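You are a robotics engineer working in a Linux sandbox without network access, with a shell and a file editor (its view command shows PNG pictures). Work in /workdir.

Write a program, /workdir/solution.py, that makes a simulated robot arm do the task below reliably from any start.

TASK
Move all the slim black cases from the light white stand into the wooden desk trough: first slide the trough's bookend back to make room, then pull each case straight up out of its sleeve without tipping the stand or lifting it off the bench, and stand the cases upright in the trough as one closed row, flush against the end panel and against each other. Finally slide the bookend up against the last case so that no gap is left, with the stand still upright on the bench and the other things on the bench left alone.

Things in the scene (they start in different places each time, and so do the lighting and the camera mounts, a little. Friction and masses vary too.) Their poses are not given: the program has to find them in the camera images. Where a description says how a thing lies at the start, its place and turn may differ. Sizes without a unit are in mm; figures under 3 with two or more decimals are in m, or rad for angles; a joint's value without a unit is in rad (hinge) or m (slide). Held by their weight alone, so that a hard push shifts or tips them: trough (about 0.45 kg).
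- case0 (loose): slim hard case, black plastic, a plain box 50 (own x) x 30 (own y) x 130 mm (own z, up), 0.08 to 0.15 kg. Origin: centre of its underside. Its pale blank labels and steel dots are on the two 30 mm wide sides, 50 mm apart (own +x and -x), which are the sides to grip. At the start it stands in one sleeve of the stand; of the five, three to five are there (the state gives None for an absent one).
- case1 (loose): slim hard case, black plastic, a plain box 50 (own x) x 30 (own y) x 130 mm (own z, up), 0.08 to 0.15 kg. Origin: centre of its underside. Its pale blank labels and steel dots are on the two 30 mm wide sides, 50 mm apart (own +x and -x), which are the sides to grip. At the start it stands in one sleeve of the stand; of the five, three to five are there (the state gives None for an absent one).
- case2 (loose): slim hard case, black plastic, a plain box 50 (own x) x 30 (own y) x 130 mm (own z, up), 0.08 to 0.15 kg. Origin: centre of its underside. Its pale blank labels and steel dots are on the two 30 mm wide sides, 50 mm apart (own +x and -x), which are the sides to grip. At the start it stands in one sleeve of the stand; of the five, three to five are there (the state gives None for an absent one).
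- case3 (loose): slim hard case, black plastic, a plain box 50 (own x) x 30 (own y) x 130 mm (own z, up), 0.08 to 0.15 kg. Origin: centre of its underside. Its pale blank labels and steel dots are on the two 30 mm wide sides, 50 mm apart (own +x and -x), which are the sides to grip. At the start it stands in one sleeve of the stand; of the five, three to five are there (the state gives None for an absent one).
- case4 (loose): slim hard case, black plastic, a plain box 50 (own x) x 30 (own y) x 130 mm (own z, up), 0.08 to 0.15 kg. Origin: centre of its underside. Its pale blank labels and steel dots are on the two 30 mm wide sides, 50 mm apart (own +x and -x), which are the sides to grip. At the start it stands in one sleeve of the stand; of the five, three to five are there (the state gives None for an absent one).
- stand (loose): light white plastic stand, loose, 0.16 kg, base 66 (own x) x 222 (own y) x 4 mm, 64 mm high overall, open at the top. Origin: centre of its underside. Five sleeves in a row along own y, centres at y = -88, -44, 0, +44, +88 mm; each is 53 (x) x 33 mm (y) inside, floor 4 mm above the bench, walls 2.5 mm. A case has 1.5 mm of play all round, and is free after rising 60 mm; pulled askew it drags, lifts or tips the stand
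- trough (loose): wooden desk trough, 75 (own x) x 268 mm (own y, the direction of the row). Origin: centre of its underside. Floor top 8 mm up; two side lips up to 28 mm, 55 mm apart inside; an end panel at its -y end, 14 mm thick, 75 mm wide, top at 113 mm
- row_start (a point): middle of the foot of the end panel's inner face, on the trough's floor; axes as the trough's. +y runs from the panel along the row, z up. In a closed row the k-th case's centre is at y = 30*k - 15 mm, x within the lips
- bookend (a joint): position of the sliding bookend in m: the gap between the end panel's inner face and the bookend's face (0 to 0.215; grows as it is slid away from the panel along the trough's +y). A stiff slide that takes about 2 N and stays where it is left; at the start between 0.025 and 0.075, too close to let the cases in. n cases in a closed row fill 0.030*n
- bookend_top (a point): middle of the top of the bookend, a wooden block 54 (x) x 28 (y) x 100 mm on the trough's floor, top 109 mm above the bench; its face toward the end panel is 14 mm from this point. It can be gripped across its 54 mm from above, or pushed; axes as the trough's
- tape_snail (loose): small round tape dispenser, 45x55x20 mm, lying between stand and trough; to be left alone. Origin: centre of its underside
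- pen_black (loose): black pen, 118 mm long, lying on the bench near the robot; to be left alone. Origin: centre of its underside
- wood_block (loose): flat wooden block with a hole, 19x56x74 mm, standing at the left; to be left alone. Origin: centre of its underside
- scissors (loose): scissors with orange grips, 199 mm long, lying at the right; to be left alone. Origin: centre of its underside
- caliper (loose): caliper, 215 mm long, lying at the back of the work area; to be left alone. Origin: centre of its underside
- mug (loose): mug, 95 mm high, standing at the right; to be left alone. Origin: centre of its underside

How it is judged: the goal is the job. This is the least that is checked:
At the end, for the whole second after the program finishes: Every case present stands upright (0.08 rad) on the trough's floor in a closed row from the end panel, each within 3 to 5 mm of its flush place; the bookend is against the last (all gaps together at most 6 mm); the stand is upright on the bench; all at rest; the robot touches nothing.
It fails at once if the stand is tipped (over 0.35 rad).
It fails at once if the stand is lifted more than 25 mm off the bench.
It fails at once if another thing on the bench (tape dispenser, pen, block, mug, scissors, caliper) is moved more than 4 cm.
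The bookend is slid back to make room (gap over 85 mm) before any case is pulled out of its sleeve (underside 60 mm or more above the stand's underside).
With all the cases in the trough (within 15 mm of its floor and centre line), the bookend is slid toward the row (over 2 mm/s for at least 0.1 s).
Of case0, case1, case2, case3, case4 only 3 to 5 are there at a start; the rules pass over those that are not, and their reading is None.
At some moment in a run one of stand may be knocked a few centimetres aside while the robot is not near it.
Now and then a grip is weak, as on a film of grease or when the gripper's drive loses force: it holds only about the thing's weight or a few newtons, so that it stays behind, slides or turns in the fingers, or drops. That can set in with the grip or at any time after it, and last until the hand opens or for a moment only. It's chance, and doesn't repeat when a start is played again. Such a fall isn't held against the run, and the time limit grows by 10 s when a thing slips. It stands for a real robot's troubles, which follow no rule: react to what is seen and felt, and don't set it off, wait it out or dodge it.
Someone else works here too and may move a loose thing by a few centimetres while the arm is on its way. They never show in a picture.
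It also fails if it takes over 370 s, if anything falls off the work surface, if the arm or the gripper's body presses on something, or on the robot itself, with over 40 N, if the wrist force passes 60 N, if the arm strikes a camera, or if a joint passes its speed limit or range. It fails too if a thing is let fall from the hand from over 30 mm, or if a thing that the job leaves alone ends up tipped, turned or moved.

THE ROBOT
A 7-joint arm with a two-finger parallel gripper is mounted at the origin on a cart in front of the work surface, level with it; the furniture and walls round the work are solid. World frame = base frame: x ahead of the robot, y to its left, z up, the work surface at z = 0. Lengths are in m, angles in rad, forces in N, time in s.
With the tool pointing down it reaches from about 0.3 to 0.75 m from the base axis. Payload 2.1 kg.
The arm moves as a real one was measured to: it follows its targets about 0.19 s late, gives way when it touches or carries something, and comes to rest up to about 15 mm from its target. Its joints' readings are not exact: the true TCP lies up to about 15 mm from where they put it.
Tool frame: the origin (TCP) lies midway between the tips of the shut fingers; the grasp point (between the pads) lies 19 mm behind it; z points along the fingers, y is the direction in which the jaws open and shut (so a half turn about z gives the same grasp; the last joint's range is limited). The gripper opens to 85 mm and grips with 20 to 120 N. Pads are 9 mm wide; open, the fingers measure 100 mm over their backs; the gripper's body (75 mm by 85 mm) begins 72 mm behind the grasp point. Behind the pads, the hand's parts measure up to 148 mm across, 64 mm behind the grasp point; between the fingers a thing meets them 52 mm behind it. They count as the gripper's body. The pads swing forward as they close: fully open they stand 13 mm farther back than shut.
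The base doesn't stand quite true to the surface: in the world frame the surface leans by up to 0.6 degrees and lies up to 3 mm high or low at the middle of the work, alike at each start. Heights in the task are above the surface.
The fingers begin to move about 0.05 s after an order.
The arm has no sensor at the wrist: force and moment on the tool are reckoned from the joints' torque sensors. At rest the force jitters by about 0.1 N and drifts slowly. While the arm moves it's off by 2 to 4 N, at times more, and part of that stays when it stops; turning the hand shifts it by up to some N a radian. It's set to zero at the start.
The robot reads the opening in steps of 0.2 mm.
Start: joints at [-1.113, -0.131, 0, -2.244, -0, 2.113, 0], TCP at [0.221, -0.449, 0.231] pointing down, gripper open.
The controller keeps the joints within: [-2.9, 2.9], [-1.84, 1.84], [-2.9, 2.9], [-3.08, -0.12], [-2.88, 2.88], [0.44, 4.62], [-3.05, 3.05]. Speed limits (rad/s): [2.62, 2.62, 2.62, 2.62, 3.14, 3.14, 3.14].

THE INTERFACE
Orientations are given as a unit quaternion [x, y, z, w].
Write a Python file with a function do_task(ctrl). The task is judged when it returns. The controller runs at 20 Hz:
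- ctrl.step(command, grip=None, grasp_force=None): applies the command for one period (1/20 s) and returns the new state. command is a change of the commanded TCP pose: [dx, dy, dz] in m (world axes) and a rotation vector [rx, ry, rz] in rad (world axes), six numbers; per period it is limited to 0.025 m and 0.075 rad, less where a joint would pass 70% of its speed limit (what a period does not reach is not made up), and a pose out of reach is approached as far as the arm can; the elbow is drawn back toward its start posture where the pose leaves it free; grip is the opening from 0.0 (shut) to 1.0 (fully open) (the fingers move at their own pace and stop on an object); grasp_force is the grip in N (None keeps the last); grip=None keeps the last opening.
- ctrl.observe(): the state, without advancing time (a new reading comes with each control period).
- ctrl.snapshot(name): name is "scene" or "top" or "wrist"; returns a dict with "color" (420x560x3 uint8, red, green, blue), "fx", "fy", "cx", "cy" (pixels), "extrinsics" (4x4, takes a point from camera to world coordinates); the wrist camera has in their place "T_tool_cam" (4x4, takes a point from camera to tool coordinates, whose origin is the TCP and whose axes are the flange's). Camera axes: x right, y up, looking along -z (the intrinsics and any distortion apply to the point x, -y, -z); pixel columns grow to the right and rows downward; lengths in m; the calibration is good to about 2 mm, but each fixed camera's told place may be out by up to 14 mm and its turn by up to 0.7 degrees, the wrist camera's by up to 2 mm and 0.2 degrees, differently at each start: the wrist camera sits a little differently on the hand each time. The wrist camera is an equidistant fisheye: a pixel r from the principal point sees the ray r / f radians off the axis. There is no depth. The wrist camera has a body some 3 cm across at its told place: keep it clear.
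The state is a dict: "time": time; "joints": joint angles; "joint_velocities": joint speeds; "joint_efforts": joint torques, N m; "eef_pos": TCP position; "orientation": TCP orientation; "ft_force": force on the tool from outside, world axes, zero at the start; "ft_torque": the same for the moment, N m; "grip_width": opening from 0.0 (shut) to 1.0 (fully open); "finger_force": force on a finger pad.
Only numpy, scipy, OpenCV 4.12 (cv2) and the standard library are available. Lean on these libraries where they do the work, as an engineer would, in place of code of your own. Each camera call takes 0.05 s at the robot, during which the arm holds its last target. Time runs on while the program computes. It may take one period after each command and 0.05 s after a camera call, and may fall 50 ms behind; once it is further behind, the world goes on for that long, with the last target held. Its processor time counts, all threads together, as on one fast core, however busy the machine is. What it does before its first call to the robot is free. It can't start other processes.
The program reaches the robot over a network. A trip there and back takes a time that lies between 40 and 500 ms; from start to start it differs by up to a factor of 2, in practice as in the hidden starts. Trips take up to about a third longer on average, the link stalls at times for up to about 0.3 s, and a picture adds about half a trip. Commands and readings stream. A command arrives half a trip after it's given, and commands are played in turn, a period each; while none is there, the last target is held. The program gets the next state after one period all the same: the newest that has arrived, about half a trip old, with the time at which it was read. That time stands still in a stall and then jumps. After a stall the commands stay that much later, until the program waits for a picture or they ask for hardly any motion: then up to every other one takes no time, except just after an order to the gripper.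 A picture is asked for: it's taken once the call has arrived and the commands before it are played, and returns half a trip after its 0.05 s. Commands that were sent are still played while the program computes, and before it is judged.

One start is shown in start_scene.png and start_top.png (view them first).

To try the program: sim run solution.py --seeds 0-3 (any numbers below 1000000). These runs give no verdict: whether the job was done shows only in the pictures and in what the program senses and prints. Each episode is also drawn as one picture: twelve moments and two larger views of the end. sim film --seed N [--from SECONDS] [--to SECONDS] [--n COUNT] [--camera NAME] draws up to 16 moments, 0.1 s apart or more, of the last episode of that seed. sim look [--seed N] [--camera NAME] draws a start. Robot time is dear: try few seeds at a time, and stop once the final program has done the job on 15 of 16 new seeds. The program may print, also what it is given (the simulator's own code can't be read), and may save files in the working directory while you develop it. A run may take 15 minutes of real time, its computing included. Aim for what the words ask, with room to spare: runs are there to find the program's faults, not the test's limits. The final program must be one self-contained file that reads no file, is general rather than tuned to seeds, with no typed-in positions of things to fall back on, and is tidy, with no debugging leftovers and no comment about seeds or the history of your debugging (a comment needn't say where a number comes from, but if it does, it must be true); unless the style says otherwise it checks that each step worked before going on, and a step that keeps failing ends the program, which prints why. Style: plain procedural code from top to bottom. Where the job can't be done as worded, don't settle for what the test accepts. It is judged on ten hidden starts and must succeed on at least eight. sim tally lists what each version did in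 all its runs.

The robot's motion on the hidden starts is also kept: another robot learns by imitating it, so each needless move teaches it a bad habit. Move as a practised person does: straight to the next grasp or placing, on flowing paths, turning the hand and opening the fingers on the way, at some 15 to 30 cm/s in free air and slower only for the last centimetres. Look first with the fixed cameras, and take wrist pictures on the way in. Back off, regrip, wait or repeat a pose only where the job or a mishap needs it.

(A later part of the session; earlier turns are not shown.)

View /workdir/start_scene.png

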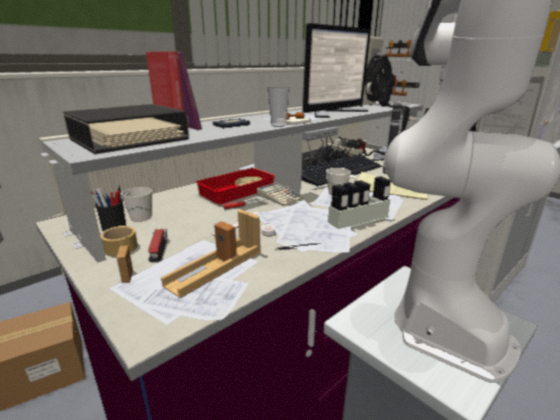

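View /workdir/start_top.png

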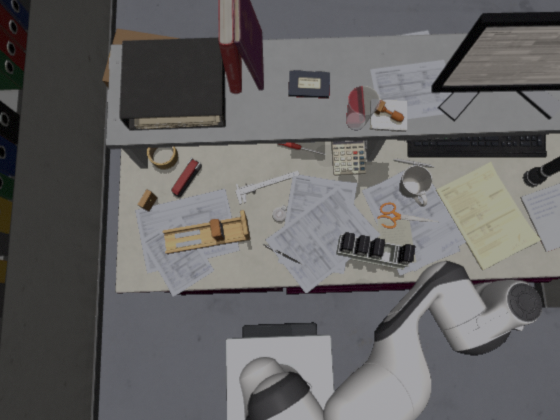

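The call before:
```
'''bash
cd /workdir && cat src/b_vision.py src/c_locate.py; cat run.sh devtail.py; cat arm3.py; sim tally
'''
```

```text
# ---------------------------------------------------------------- pictures

def make_view(shot, tool, opening):
    """A picture with its camera's pose and the layers that the things stand out in."""
    color = cv2.GaussianBlur(shot["color"].astype(np.float32), (0, 0), 0.7)
    red, green, blue = cv2.split(color)
    total = red + green + blue
    wood = 4 * (red - blue) / (total + 40)
    light = np.log((total + 30) / (np.percentile(total[::4, ::4], 75) + 30)).astype(np.float32)
    view = dict(color=color, wood=wood, steel=-wood, red=6 * (red - green) / (total + 40),
                dark=-light / 1.5, pale=light / 1.5, line=light,
                focal=np.array([shot["fx"], shot["fy"]]), centre=np.array([shot["cx"], shot["cy"]]),
                fisheye="T_tool_cam" in shot, tool=tool, hand=[])
    if view["fisheye"]:
        view["pose"] = view["tool"] @ shot["T_tool_cam"]
        view["hand"] = [(view["tool"], hand_boxes(opening))]
    else:
        view["pose"] = np.array(shot["extrinsics"])
    return view


def project(view, points):
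    local = (points - view["pose"][:3, 3]) @ (view["pose"][:3, :3] * [1, -1, -1])
    if view["fisheye"]:
        off_axis = np.hypot(local[..., 0], local[..., 1]) + 1e-12
        scale = np.arctan2(off_axis, local[..., 2]) / off_axis
    else:
        scale = 1 / local[..., 2]
    return local[..., :2] * scale[..., None] * view["focal"] + view["centre"]


def sample(image, pixels):
    return cv2.remap(image, pixels.astype(np.float32), None, cv2.INTER_LINEAR)


def in_picture(view, pixels):
    return np.all((pixels > 6) & (pixels < np.subtract(view["line"].shape[::-1], 6)), axis=-1)


def blocked(view, points, bodies, beyond=0.0):
    """Which points have a box on their sight line, up to `beyond` m behind them."""
    hit = np.zeros(len(points), bool)
    for pose, boxes in bodies:
        if boxes:
            back = np.linalg.inv(pose)
            eye = apply(back, view["pose"][:3, 3])
            rays = apply(back, points) - eye + 1e-9
            mid = np.array([b["mid"] - eye for b in boxes]).T[..., None]
            half = np.array([b["half"] - 0.3 * b["radius"] for b in boxes]).T[..., None]
            lo, hi = (mid - half) / rays.T[:, None], (mid + half) / rays.T[:, None]
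            enter, leave = np.minimum(lo, hi).max(0), np.maximum(lo, hi).min(0)
            reach = 1 + beyond / np.linalg.norm(rays, axis=1)
            hit |= ((enter < leave) & (enter < reach) & (leave > 0)).any(0)
    return hit


def silhouette(b, eye):
    """The edges that bound a rounded box seen from `eye`, as (start, end, outward)."""
    core, eye = b["half"] - b["radius"], eye - b["mid"]
    for along, i, j in ((0, 1, 2), (1, 2, 0), (2, 0, 1)):
        for si, sj in ((1, 1), (1, -1), (-1, 1), (-1, -1)):
            if (si * eye[i] > core[i]) != (sj * eye[j] > core[j]):
                mid, half, out = np.zeros((3, 3))
                mid[i], mid[j], half[along] = si * core[i], sj * core[j], core[along]
                out[i], out[j] = eye[j] - mid[j], mid[i] - eye[i]
                out *= np.sign(si * out[i] + sj * out[j]) / np.hypot(out[i], out[j])
                mid += b["mid"] + b["radius"] * out
                yield mid - half, mid + half, out


def outline(view, pose, boxes, others, spacing, whole=False):
    """Visible points, `spacing` pixels apart, on a body's silhouettes and lines.

    With `whole`, also those that the hand hides or that lie outside the picture.
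    Returns their places, edge directions and outward directions in the body's frame,
    the number of the box each belongs to, and the layer it shows in.
    """
    eye = apply(np.linalg.inv(pose), view["pose"][:3, 3])
    edges = []
    for k, b in enumerate(boxes):
        if b["slides"] and eye[1] < b["mid"][1] - b["half"][1]:
            # The bookend's face is grey, so from that side only its top shows as red.
            sink = np.array([0, 0, b["half"][2] - b["radius"]])
            b = dict(b, mid=b["mid"] + sink, half=b["half"] - sink)
        if b["shade"]:
            edges += [(*edge, k, b["shade"]) for edge in silhouette(b, eye)]
        edges += [(*line, np.zeros(3), k, "line") for line in b["lines"]]
    start, end, out, owner, shade = map(np.array, zip(*edges))
    length = np.linalg.norm(project(view, apply(pose, end)) - project(view, apply(pose, start)), axis=1)
    count = np.minimum(length / spacing + 0.5, 100).astype(int)
    part = np.concatenate([(np.arange(n) + 0.5) / max(n, 1) for n in count])
    start, end, out, owner, shade = (np.repeat(a, count, 0) for a in (start, end, out, owner, shade))
    points = start + part[:, None] * (end - start)

    hand = [] if whole else view["hand"]
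    bodies = [(pose, boxes), *others, *hand]
    outside = apply(pose, points + 0.002 * out)
    keep = whole | in_picture(view, project(view, apply(pose, points)))
    keep &= ~blocked(view, outside, bodies, -0.004)
    keep &= ~blocked(view, apply(pose, points - 0.002 * out), bodies, -0.015)
    # An edge does not show against its own colour.
    alike = [(p, [b for b in bs if b["shade"] in ("wood", "red")]) for p, bs in bodies]
    keep &= ~((shade == "wood") & blocked(view, outside, alike, 1.0))
    alike = [(p, [b for b in bs if b["shade"] == "dark"]) for p, bs in bodies] + hand
    keep &= ~((shade == "dark") & blocked(view, outside, alike, 1.0))
    return points[keep], (end - start)[keep], out[keep], owner[keep], shade[keep]


def find_edges(view, pose, boxes, others, reach):
    """Look for each outline point's edge within `reach` pixels along its normal."""
    points, along, out, owner, shade = outline(view, pose, boxes, others, 4)
    if not len(points):
        return points, np.zeros((0, 2)), np.zeros((0, 2)), owner, np.zeros(0, bool)
    pixels = project(view, apply(pose, points))
    tangent = project(view, apply(pose, points + 1e-3 * along)) - pixels
    tangent /= np.linalg.norm(tangent, axis=1, keepdims=True)
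    normal = tangent[:, ::-1] * [1, -1]
    normal[((project(view, apply(pose, points + 1e-4 * out)) - pixels) * normal).sum(1) < 0] *= -1
    offsets = np.arange(-reach - 2.5, reach + 2.6, 0.5)
    across = pixels[:, None] + offsets[:, None] * normal[:, None]

    def profile(layer, rows):
        return sum(sample(view[layer], across[rows] + k * tangent[rows, None]) for k in (-1, 1)) / 2

    offsets = offsets[4:-4]
    step, contrast = np.zeros((2, len(points), len(offsets)))
    for layer in set(shade):
        rows = shade == layer
        level = profile(layer, rows)
        if layer == "line":
            step[rows] = level[:, 4:-4] - np.maximum(level[:, :-8], level[:, 8:])
            contrast[rows] = level[:, 4:-4] - (level[:, :-8] + level[:, 8:]) / 2
        else:
            color = profile("color", rows)
            step[rows] = level[:, 2:-6] - level[:, 6:-2]
            contrast[rows] = np.linalg.norm(color[:, 2:-6] - color[:, 6:-2], axis=2)
    peak = (contrast[:, 1:-1] >= contrast[:, :-2]) & (contrast[:, 1:-1] > contrast[:, 2:])
    merit = peak * np.clip(step[:, 1:-1], 0, 0.4) * np.exp(-0.5 * (offsets[1:-1] / reach) ** 2)
    rows, best = np.arange(len(points)), merit.argmax(1) + 1
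    before, at, after = (contrast[rows, best + k] for k in (-1, 0, 1))
    found = merit.max(1) > 0.04
    offset = offsets[best] + found * 0.25 * (before - after) / np.minimum(before - 2 * at + after, -1e-6)
    return points, pixels + offset[:, None] * normal, normal, owner, found


def fit(view, pose, boxes, spread, others=(), reaches=(6, 3, 2)):
    """Fit a body to the picture's edges.

    spread: how far it may be from `pose`, in its own axes (x, y, z, three turns, slide).
    Returns the pose, the slide and, for each box, (matched points, visible points).
    """
    slides = np.array([b["slides"] for b in boxes])
    guess = np.zeros(7)

    def moved(guess):
        change = guess * spread
        return pose @ frame(change[:3], change[3:6]), change[6]

    for reach in reaches:
        now, slide = moved(guess)
        shifted = [dict(b, mid=b["mid"] + [0, slide * b["slides"], 0]) for b in boxes]
        points, edges, normal, owner, found = find_edges(view, now, shifted, others, reach)
        carried = slides[owner, None] * np.array([0, 1, 0])
        points = points - slide * carried

        def misfit(guess):
            now, slide = moved(guess)
            return ((project(view, apply(now, points + slide * carried)) - edges) * normal).sum(1)

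        def cost(guess):
            off = misfit(guess)[found] / (0.25 * reach)
            return np.r_[np.sign(off) * np.sqrt(np.log1p(off ** 2)) / reach, guess]

        guess = least_squares(cost, guess, method="lm", max_nfev=4, ftol=1e-2).x
    matched = found & (np.abs(misfit(guess)) < 1.2)
    support = [np.bincount(owner, weights, len(boxes)) for weights in (matched, None)]
    return *moved(guess), np.transpose(support)


def share(support):
    matched, visible = np.reshape(support, (-1, 2)).sum(0)
    return matched / max(visible, 10)


def likeness(view, shade):
    """How much each pixel looks like wood or like a case, from -1 to 1; 0 where the hand is."""
    if shade == "wood":
        layer = (view["wood"] - np.median(view["wood"][::4, ::4]) - 0.4) / 0.25
    else:
        # The top camera's blur and glare make the cases look paler than the wrist camera does.
        middle, width = (0.55, 0.4) if view["fisheye"] else (0.45, 0.25)
        layer = (view["dark"] - middle) / width - 2 * np.clip(view["wood"] - 0.4, 0, 1)
    layer = np.clip(layer, -1, 1)
    corners = np.array(np.meshgrid(*[(-1, 1)] * 3)).reshape(3, -1).T
    for pose, boxes in view["hand"]:
        for b in boxes:
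            pixels = project(view, apply(pose, b["mid"] + corners * b["half"]))
            cv2.fillConvexPoly(layer, cv2.convexHull(pixels.astype(np.int32)), 0)
    return layer


def score_maps(view, shade, poses, boxes, extent, cell):
    """Slide a body over the bench from each of the poses and score its outline at each shift.

    Yields, for each pose, a map over x and y shifts of up to `extent` in steps of `cell`.
    """
    layer, eye, centre = likeness(view, shade), view["pose"][:3, 3], poses[0][:3, 3]
    shifts = np.round(np.divide(extent, cell)).astype(int)
    margin = int(0.17 / cell)
    x, y = np.meshgrid(*(np.arange(-n - margin, n + margin + 1) * cell for n in shifts), indexing="ij")
    heights = np.array([0.015, 0.06, 0.095, 0.128])
    planes = [sample(layer, project(view, centre + np.dstack([x, y, np.full_like(x, z)]))) for z in heights]
    rows, columns = 2 * shifts + 1
    for pose in poses:
        points, _, out, _, shades = outline(view, pose, boxes, (), 8 if view["fisheye"] else 4, whole=True)
        points, out = points[shades == shade], out[shades == shade]
        score = np.zeros((rows, columns), np.float32)
        for sign in (1, -1):
            world = apply(pose, points - sign * (0.003 if view["fisheye"] else 0.005) * out)
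            level = np.abs(world[:, 2:] - centre[2] - heights).argmin(1)
            world = eye + (world - eye) * ((centre[2] + heights[level] - eye[2]) / (world[:, 2] - eye[2]))[:, None]
            cells = np.clip(np.round((world - centre)[:, :2] / cell), -margin, margin).astype(int) + margin
            for k, (i, j) in zip(level, cells):
                score += sign * planes[k][i:i + rows, j:j + columns]
        yield score / (2 * max(len(points), 1))


def search(view, shade, pose, boxes, extent, turns, cell=0.003):
    """The best place for a body within `extent` of `pose`, turned by one of `turns`, and its score."""
    poses = [nudged(pose, [0, 0, 0, 0, 0, turn]) for turn in turns]
    scores = np.array(list(score_maps(view, shade, poses, boxes, extent, cell)))
    k, *at = np.unravel_index(scores.argmax(), scores.shape)
    offset = (at - np.array(scores.shape[1:]) // 2) * cell
    return nudged(poses[k], [*offset, 0, 0, 0, 0]), scores.max()


# ---------------------------------------------------------------- finding the things

def survey_trough(top):
    """The trough's rough pose from the top camera."""
    boxes = trough_boxes(0.05)
    pose, score = search(top, "wood", frame(WORK_CENTRE), boxes, WORK_EXTENT,
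                         np.arange(0, np.pi, 0.09), 0.005)
    if score < 0.25:
        return None
    ends = []
    for turn in (0, np.pi):
        end, _ = search(top, "wood", nudged(pose, [0, 0, 0, 0, 0, turn]), boxes,
                        (0.03, 0.03), np.arange(-2, 3) * 0.035)
        # The steel strips lie in the open half; the bookend and the panel are all wood.
        x, y = np.meshgrid((-0.015, 0.015), np.linspace(0.03, 0.09, 12))
        strips = np.dstack([x, y, np.full_like(x, TROUGH_FLOOR)])
        wood = [sample(top["wood"], project(top, apply(end, strips * [1, side, 1]))).mean() for side in (1, -1)]
        ends.append((wood[1] - wood[0], end))
    return max(ends, key=lambda end: end[0])[1]


def filled_sleeves(view, stand):
    """How much the place of each sleeve's case looks like a case, from -1 to 1, on either side of its seam."""
    x, y = np.meshgrid(np.linspace(-0.017, 0.017, 5), (-0.007, 0.007))
    tops = np.array([np.c_[x.ravel(), y.ravel() + at, np.full(x.size, STAND_FLOOR + CASE_H)] for at in SLEEVES])
    return sample(likeness(view, "dark"), project(view, apply(stand, tops))).reshape(-1, 2, 5).mean(2)


def survey_stand(top):
    """The rough pose of the row of cases from the top camera, and the sleeves that are filled."""
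    cell, best = 0.004, (-np.inf, None)
    poses = [frame(WORK_CENTRE, (0, 0, turn)) for turn in np.arange(0, np.pi, 0.07)]
    for pose, single in zip(poses, score_maps(top, "dark", poses, stand_boxes([2]), WORK_EXTENT, cell)):
        single = np.maximum(single, 0.1)
        row = sum(shift(single, -y * pose[:2, 1] / cell, order=0) for y in SLEEVES)
        at = np.unravel_index(row.argmax(), row.shape)
        if row[at] > best[0]:
            best = row[at], nudged(pose, [*(at - np.array(row.shape) // 2) * cell, 0, 0, 0, 0])
    pose = best[1]
    for _ in range(2):
        filled = np.flatnonzero(filled_sleeves(top, pose).mean(1) > -0.35).tolist()
        if not filled:
            return None, []
        pose, _ = search(top, "dark", pose, stand_boxes(filled), (0.02, 0.02), np.arange(-3, 4) * 0.035, 0.002)
    return pose, filled


def scan_along(view, pose, boxes, row, others, shifts):
    """The shift along the trough at which the outline of these of its boxes shows best."""
    points, along, out, _, shade = outline(view, pose, boxes, row, 3, whole=True)
    ends = np.abs(along[:, 1]) < 1e-9
    points, out, shade = points[ends], out[ends], shade[ends]
    slid = points + shifts[:, None, None] * [0, 1, 0]
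    inner, outer = (project(view, apply(pose, slid + d * out)) for d in (-0.002, 0.002))
    edge = sum((sample(view[layer], inner) - sample(view[layer], outer)) * (shade == layer) for layer in set(shade))
    hidden = blocked(view, apply(pose, slid).reshape(-1, 3), [*others, *view["hand"]], -0.004)
< truncated lines 293-300 >
...SIGHT, 0.004] if gap_doubt else np.r_[SEEN_BEFORE, 0.0003]
    pose, _, support = fit(view, pose, trough_boxes(gap), spread, [(pose, row), *held], (6, 3))
    if share(support[1:]) < 0.75:
        pose, _ = search(view, "wood", known["trough"], trough_boxes(gap), (0.075, 0.075), np.arange(-7, 8) * 0.06)
        pose, _, _ = fit(view, pose, trough_boxes(gap), spread, [(pose, row), *held], (8, 4))
    # The long edges fit anywhere along the trough, so its ends are looked for separately.
    along = scan_along(view, pose, trough_boxes(gap)[1 if gap_doubt else 0:], [(pose, row)], held,
                       np.arange(-place_doubt, place_doubt, 0.002))
    pose = pose @ frame((0, along, 0))
    others = [(pose, row), *held]
    if gap_doubt:
        gaps = np.arange(0.02, 0.216, 0.001)
        gap += scan_along(view, pose, trough_boxes(gap)[:1], (), others, gaps[abs(gaps - gap) < gap_doubt] - gap)
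    pose, slide, support = fit(view, pose, trough_boxes(gap), spread, others, (4, 3, 2))
    if share(support[1:]) < 0.55 or (support[0, 1] > 15 and share(support[0]) < 0.35):
        return False
    known["trough"], known["gap"] = pose, gap + slide
    return True


def find_stand(view, known):
    """Update the stand's pose and its filled sleeves from a wrist picture."""
    filled, spread = known["filled"], (*(SEEN_BEFORE if known["stand_seen"] else FIRST_SIGHT), 0)
    boxes = stand_boxes(filled)
    boxes[0]["lines"] = []
    fits = []
    for turns in ([0], np.arange(-7, 8) * 0.07):
        pose, _ = search(view, "dark", known["stand"], boxes, (0.075, 0.075), turns)
        fits.append(fit(view, pose, boxes, spread, reaches=(8, 5, 3, 2)))
        if share(fits[-1][2]) > 0.85:
            break
    pose, _, support = max(fits, key=lambda result: share(result[2]))
    if max(map(share, support)) < 0.6:
        return False
    if not known["stand_seen"]:
        # The cases alone do not tell which sleeves they are in; the rim does.
        options = []
        for by in range(-min(filled), len(SLEEVES) - max(filled)):
            slid, sleeves = pose @ frame((0, (SLEEVES[0] - SLEEVES[1]) * by, 0)), [i + by for i in filled]
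            _, _, _, owner, found = find_edges(view, slid, stand_boxes(sleeves), (), 2)
            options.append((np.sum(found[owner == 0] - 0.3), slid, sleeves))
        _, pose, filled = max(options, key=lambda option: option[0])
    known.update(stand=pose, filled=filled, stand_seen=True)
    # Each sleeve whose case's top would be in view is checked for one.
    for i, dark in enumerate(filled_sleeves(view, pose).min(1)):
        top = apply(pose, [(0, SLEEVES[i] + y, STAND_FLOOR + CASE_H) for y in (-0.012, 0.012)])
        if in_picture(view, project(view, top)).all() and not blocked(view, top, view["hand"]).any():
            there = dark > -0.5 and find_case(view, known, i)[1] > (0.5 if i in filled else 0.8)
            known["filled"] = sorted({*known["filled"], i} if there else {*known["filled"]} - {i})
    return True


def find_case(view, known, sleeve):
    """The pose of one case, which has a little play in its sleeve, and how well it shows."""
    rest = [(known["stand"], stand_boxes([i for i in known["filled"] if i != sleeve]))]
    pose = known["stand"] @ frame((0, SLEEVES[sleeve], STAND_FLOOR))
    pose, _, support = fit(view, pose, [case_box()], IN_SLEEVE, rest, (4, 2))
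    return pose, share(support)


def find_held(view, known, in_hand):
    """The held case's pose in the tool frame, or None if it is not seen there."""
    best = (0.55, None)
    for sunk, swing in itertools.product((0, 0.012, 0.024, 0.036), (0, 0.15, -0.15, 0.35, -0.35)):
        pads = frame((0, 0, -0.02))
        start = pads @ frame(turn=(0, swing, 0)) @ frame((0, 0, sunk)) @ np.linalg.inv(pads) @ in_hand
        pose, _, support = fit(view, view["tool"] @ start, [case_box()], IN_FINGERS, furniture(known), (8, 4, 2))
        if share(support) > best[0]:
            best = share(support), np.linalg.inv(view["tool"]) @ pose
        if best[0] > 0.8:
            break
    return best[1]


def fit_loose(view, known, pose):
    """Fit a loose case either end up; its seams and labels tell which. Returns how well it shows, and its pose."""
    fits = []
    for start in (pose, pose @ frame((0, 0, CASE_H), (np.pi, 0, 0))):
        centre, _, support = fit(view, start @ frame((0, 0, CASE_H / 2)), labelled_case(), FALLEN,
                                 furniture(known), (12, 8, 5, 3, 2))
        matched, visible = support.sum(0)
        fits.append((matched / max(visible, 40), centre @ frame((0, 0, -CASE_H / 2))))
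    return max(fits, key=lambda result: result[0])


def find_loose(view, known, around, extent):
    """The pose of a case that stands, leans or lies within `extent` of a point, or None."""
    cases = [(pose, [b for b in boxes if b["shade"] == "dark"]) for pose, boxes in furniture(known)]
    masked = dict(view, hand=view["hand"] + cases)
    # Ways to rest: (turn from upright, height of the case's origin).
    rests = [((0, 0, 0), 0.004), ((np.pi / 2, 0, 0), 0.016), ((0, np.pi / 2, 0), 0.026), ((1.3, 0, 0), 0.02),
             ((0.3, 0, 0), 0.012), ((0.65, 0, 0), 0.016), ((1.0, 0, 0), 0.02), ((np.pi / 2, 0, 0), 0.07)]
    best = (0.6, None)
    for turn, height in rests:
        pose = frame((*around[:2], height), turn)
        pose, _ = search(masked, "dark", pose, [case_box()], (extent, extent), np.arange(0, 2 * np.pi, 0.14), 0.005)
        pose, _ = search(masked, "dark", pose, [case_box()], (0.03, 0.03), np.arange(-3, 4) * 0.07)
        quality, pose = fit_loose(view, known, pose)
        if quality > best[0] and -0.01 < apply(pose, (0, 0, CASE_H / 2))[2] < 0.17:
            best = quality, pose
        if best[0] > 0.9:
            break
    return best[1]


#!/bin/bash
# usage: run.sh seed...
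cd /workdir; cat src/[a-e]_*.py > solution.py; cat solution.py devtail.py > dev.py
for s in "$@"; do rm -f data/last.pkl; sim run dev.py --seeds $s; [ -f data/last.pkl ] && mv data/last.pkl data/run_$s.pkl; done

# ---- development wrapper
import pickle as _p, time as _t, traceback as _tb
np.set_printoptions(precision=4,suppress=True,linewidth=170)
def show(T): return np.r_[T[:3,3]*1e3,np.degrees([T[0,2],T[1,2],heading(T)])].round(1)
_task,_step=do_task,step
_L=dict(log=[],pics=[],goals=[])
def step(arm,goal,*a,**k):
    _drop(arm)
    _step(arm,goal,*a,**k)
    _L['log'].append((arm['sent'][:3,3].copy(),Rotation.from_matrix(arm['sent'][:3,:3]).as_quat(),arm['state'],goal,arm['trim'].copy(),twist_between(tool_pose(arm),arm['recent'][-arm['lag']-1][0]),arm['grip']))
class _C:
    def __init__(s,c): s.c=c;s.observe=c.observe;s.step=c.step
    def snapshot(s,n):
        s0=s.c.observe();p=s.c.snapshot(n);_L['pics'].append((n,p,s0,s.c.observe(),len(_L['log'])));return p
_print=print
def print(*a): _print('%.1f #%d'%(_L['log'][-1][2]['time'] if _L['log'] else 0,len(_L['pics'])-1),*a)
import os as _os
_D=eval(open('/workdir/drop.txt').read()) if _os.path.exists('/workdir/drop.txt') else []
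_S=dict(n=0,k=0)
def _drop(arm):
    _S['k']+=1
    for n,k,dur in _D:
        if _S['n']==n and _S['k']==k: arm['grip']=.72
        if _S['n']==n and _S['k']==k+dur and arm['grip']==.72: arm['grip']=0.
def _wrap(name,fmt):
    f=globals()[name]
    def g(*a,**k):
        r=f(*a,**k);print('  ',name,fmt(r,*a));return r
    globals()[name]=g
_pir=put_in_row
def put_in_row(*a):
    _S['n']+=1;_S['k']=0;return _pir(*a)
_fit=fit
def fit(*a,**k):
    r=_fit(*a,**k);_S['sup']=r[2]
    if a[3] is IN_ROW: print('   PLACED',show(np.linalg.inv(a[1])@r[0]),round(share(r[2]),2))
    return r
_wrap('find_trough',lambda r,v,k,*a:(r,*show(k['trough']).tolist(),round(float(k['gap'])*1e3,1),round(float(share(_S['sup'])),2)))
_wrap('find_stand',lambda r,v,k:(r,*show(k['stand']).tolist(),k['filled']))
_wrap('find_held',lambda r,v,k,i:None if r is None else '%s %.2f in trough %s'%(show(r),share(_S['sup']),show(np.linalg.inv(k['trough'])@v['tool']@r)))
_wrap('find_loose',lambda r,*a:None if r is None else '%s %s'%(r[:3,3],r[2,:3]))
_wrap('plan_turn',lambda r,*a:r[0] if r[1] is None else '%.1f grasp %s z %s end %s z %s'%(r[0],r[1][:3,3],r[1][:3,2],r[2][:3,3],r[2][:3,2]))
_wrap('stand_up',lambda r,*a:None if r is None else r[:3,3])
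def do_task(ctrl):
    try: _task(_C(ctrl))
    except Exception: _print(_tb.format_exc())
    _p.dump((_L['log'],_L['pics']),open('/workdir/data/last.pkl','wb'))
from arm import *
import sys
from scipy.optimize import least_squares
np.set_printoptions(precision=3,suppress=True,linewidth=170)
dt=1/60;NS=int(3.5/dt)
def segs(fn,sid):
    log,pics=pickle.load(open(fn,'rb'))[:2]
    q=Q0.copy();C=[]
    for l in log: q=ikstep(q,l[0],l[1],KN);C.append(q)
    C=np.array(C);t=np.array([l[2]['time'] for l in log]);Q=np.array([l[2]['joints'] for l in log]);V=np.array([l[2]['joint_velocities'] for l in log])
    ff=np.array([l[2]['finger_force'] for l in log]);gw=np.array([l[2]['grip_width'] for l in log])*85
    cuts=sorted(set([0]+[p[4] for p in pics if p[4]<len(t)]+[len(t)])) if pics else [0,52,120,175,250,340,410,len(t)]
    out=[]
    for a,b in zip(cuts[:-1],cuts[1:]):
        if b-a<15: continue
        off=t[a:b]-np.arange(b-a)*.05
        ts=np.arange(b-a)*.05+np.median(off)
        if np.abs(off-np.median(off)).max()>.12: continue
        T=t[a]+np.arange(NS)*dt
        valid=(T<t[b-1]);bad=np.flatnonzero((ff[a:b]>5)&(gw[a:b]>51))
        if len(bad): valid&=T<t[a+bad[0]]-.1
        Z=np.array([l[2]['eef_pos'][2] for l in log[a:b]])
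        if ff[a]>5 and Z[0]>.2: valid&=T<t[a+np.argmax(Z<.1)]
        if ff[a]>5 and Z[0]<.14: continue
        if Z[0]<.12: valid&=T<t[a]+1.5
        if Z[0]>.15 and ff[a]<5 and Z[-1]>.22: valid&=T<t[a]+3.4
        if valid.sum()<40: continue
        Qi=np.array([np.interp(T,t[a:b],Q[a:b,j]) for j in range(7)]).T
        pre=1 if pics else 12;c=C[np.maximum(np.arange(a-pre,b),0)];ts=np.r_[ts[0]-.05*np.arange(pre,0,-1),ts]
        Js=np.array([fk(x)[1] for x in Qi[::3]]);Ms=np.array([mass(x) for x in Qi[::3]])
        n=np.array([np.linalg.svd(J)[2][-1] for J in Js]);n/=n[:,2:3]
        Ci=np.array([np.interp(T[0]+np.arange(-30,NS)*dt,ts,c[:,j]) for j in range(7)]).T
        d=np.mean((np.interp(T-.42,ts,c[:,2])-Qi[:,2])[valid])
        Ci-=np.repeat(n,3,0)[np.clip(np.arange(-30,NS),0,NS-1)]*d
        out.append(dict(Q=Qi,C=Ci,J=Js,M=Ms,v0=V[a],valid=valid,G=np.array([np.interp(T,t,[l[2]['joint_efforts'][j] for l in log]) for j in range(7)]).T,load=np.interp(T,t,(ff>5)&(gw<51)),sid=sid,name=(fn,round(t[a],1))))
    return out
files=sys.argv[2:]
S=sum([segs('data/%s.pkl'%f,i) for i,f in enumerate(files)],[]);print(len(S))
Qm,Cm,Jm,Mm,v0,valid,load,sid,Gm=(np.array([s[k] for s in S]) for k in 'Q C J M v0 valid load sid G'.split());ns=len(S)
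#   Kx Kr Dx Dr | Kq | Dq | f | arm, filter, stribeck
P0=np.r_[310,4.4,17,.57, 360,76,360,26,240,68,3, 38,14.6,41,7.7,38,6.8,.35, 2.4,1.3,1.3,.85,4.4,1.85,.1, .02,.02, 1.]
NP=len(P0)
def sim(L,dl):
    B=len(L);X=P0*np.exp(L[:,:NP]);bias=L[:,NP:NP+7];I=np.eye(7)
    q=np.tile(Qm[:,0],(B,1,1));v=np.tile(v0,(B,1,1));fr=np.zeros_like(q);f=X[:,None,18:25];out=[];cf=np.tile(Cm[:,14],(B,1,1));al=(dt/(dt+X[:,26]))[:,None,None];ar=np.arange(ns)
    for k in range(NS):
        out.append(q)
        if k%3==0:
            J=Jm[:,k//3];A=J[:,:3].transpose(0,2,1)@J[:,:3];Bq=J[:,3:].transpose(0,2,1)@J[:,3:];x=X[:,:,None,None,None]
            K=x[:,0]*A+x[:,1]*Bq+X[:,None,4:11,None]*I;D=x[:,2]*A+x[:,3]*Bq+X[:,None,11:18,None]*I;M=Mm[:,k//3]*x[:,27]+x[:,25]*I
            W=np.linalg.inv(M/dt+D+K*dt/2)
        u=np.clip(k+30.5-dl/dt,0,NS+28);i=u.astype(int);w=(u-i)[...,None];c=Cm[ar,i]*(1-w)+Cm[ar,i+1]*w
        cf=cf+al*(c-cf)
        b=(M@v[...,None]/dt+K@(cf-q)[...,None])[...,0]+bias[:,None]-J[:,2]*(1.1*load[:,k,None]+L[:,NP+7,None,None]*3);f=X[:,None,18:25]+L[:,None,NP+8:NP+9]*.03*(np.abs(Gm[:,k])-[0,32,0,22,0,2,0])
        v=(W@(b-fr)[...,None])[...,0]
        for it in range(3):
            for j in range(7):
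                nf=np.clip(fr[...,j]+v[...,j]/W[...,j,j],-f[...,j],f[...,j]);v=v-W[...,j]*(nf-fr[...,j])[...,None];fr[...,j]=nf
        q=q+v*dt
    return np.array(out).transpose(1,2,0,3)[:,:,::3]-Qm[:,::3]
def res(L,dl):
    e=sim(L,dl)*valid[:,::3,None];c=np.einsum('snij,bsnj->bsni',Jm,e)*[1e3,1e3,400,200,200,100]
    return np.concatenate([c,e*[20,100,20,100,100,100,50]],-1).reshape(len(L),ns,-1)
n=NP+9;pw=np.r_[np.full(NP,float(sys.argv[1])),np.full(9,2.)]
def fun(x): return np.r_[res(x[None,:n],x[None,n:]).ravel(),x[:n]*pw]
def jac(x):
    h=.004;L=np.vstack([x[:n],x[:n]+np.eye(n)*h,x[:n]]);dl=np.tile(x[n:],(n+2,1));dl[-1]+=.002;r=res(L,dl)
    Jd=np.zeros((ns,)+r[0].shape);Jd[np.arange(ns),np.arange(ns)]=(r[-1]-r[0])/.002
    return np.vstack([np.vstack([((r[1:-1]-r[0])/h).reshape(n,-1),Jd.reshape(ns,-1)]).T,np.c_[np.diag(pw),np.zeros((n,ns))]])
r=least_squares(fun,np.r_[np.zeros(n),np.full(ns,.22)],jac,loss='soft_l1',f_scale=.7,max_nfev=20,x_scale=np.r_[np.ones(n),np.full(ns,.05)]);x=r.x;X=P0*np.exp(x[:NP])
print(r.cost,X[:4],X[4:11],X[11:18],X[18:25],X[25:],x[NP:n],x[n:],sep='\n');np.save('data/X3_%s.npy'%files[0],np.r_[X,x[NP:n]])
R_=res(x[None,:n],x[None,n:])[0].reshape(ns,-1,13)[valid[:,::3]];print(np.sqrt((R_**2).mean(0)));t=np.arange(len(R_))*.05
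plot([('mm',t,R_[:,:3]),('deg',t,R_[:,3:6]/200*57.3),('q',t,R_[:,6:]/[20,100,20,100,100,100,50]*1e3)],'/tmp/a_%s.png'%files[0],W=1700,H=280)
version 1, probe0.py: 1 runs, on seeds 0; peak wrist force 0 N, highest fall 0 mm, largest shift of a thing to be left alone 0 mm
version 2, probe1.py: 1 runs, on seeds 0; peak wrist force 2 N, highest fall 0 mm, largest shift of a thing to be left alone 0 mm
version 3, probe2.py: 1 runs, on seeds 1; peak wrist force 2 N, highest fall 0 mm, largest shift of a thing to be left alone 0 mm
version 4, dev.py: 1 runs, on seeds 0; peak wrist force 56 N, highest fall 5 mm, largest shift of a thing to be left alone 0 mm
version 5, dev.py: 1 runs, on seeds 0; peak wrist force 8 N, highest fall 0 mm, largest shift of a thing to be left alone 0 mm
version 6, dev.py: 1 runs, on seeds 0; peak wrist force 12 N, highest fall 1 mm, largest shift of a thing to be left alone 0 mm
version 7, dev.py: 3 runs, on seeds 0-2; peak wrist force 16 N, highest fall 0 mm, largest shift of a thing to be left alone 2 mm
version 8, dev.py: 5 runs, on seeds 2-6; peak wrist force 16 N, highest fall 0 mm, largest shift of a thing to be left alone 0 mm
version 9, dev.py: 2 runs, on seeds 3,7; peak wrist force 16 N, highest fall 0 mm, largest shift of a thing to be left alone 0 mm
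version 10, dev.py: 1 runs, on seeds 8; peak wrist force 18 N, highest fall 43 mm, largest shift of a thing to be left alone 0 mm
version 11, dev.py: 1 runs, on seeds 8; peak wrist force 18 N, highest fall 107 mm, largest shift of a thing to be left alone 0 mm
version 12, dev.py: 6 runs, on seeds 10-15; peak wrist force 20 N, highest fall 0 mm, largest shift of a thing to be left alone 2 mm
The program as it stands hasn't run.
```

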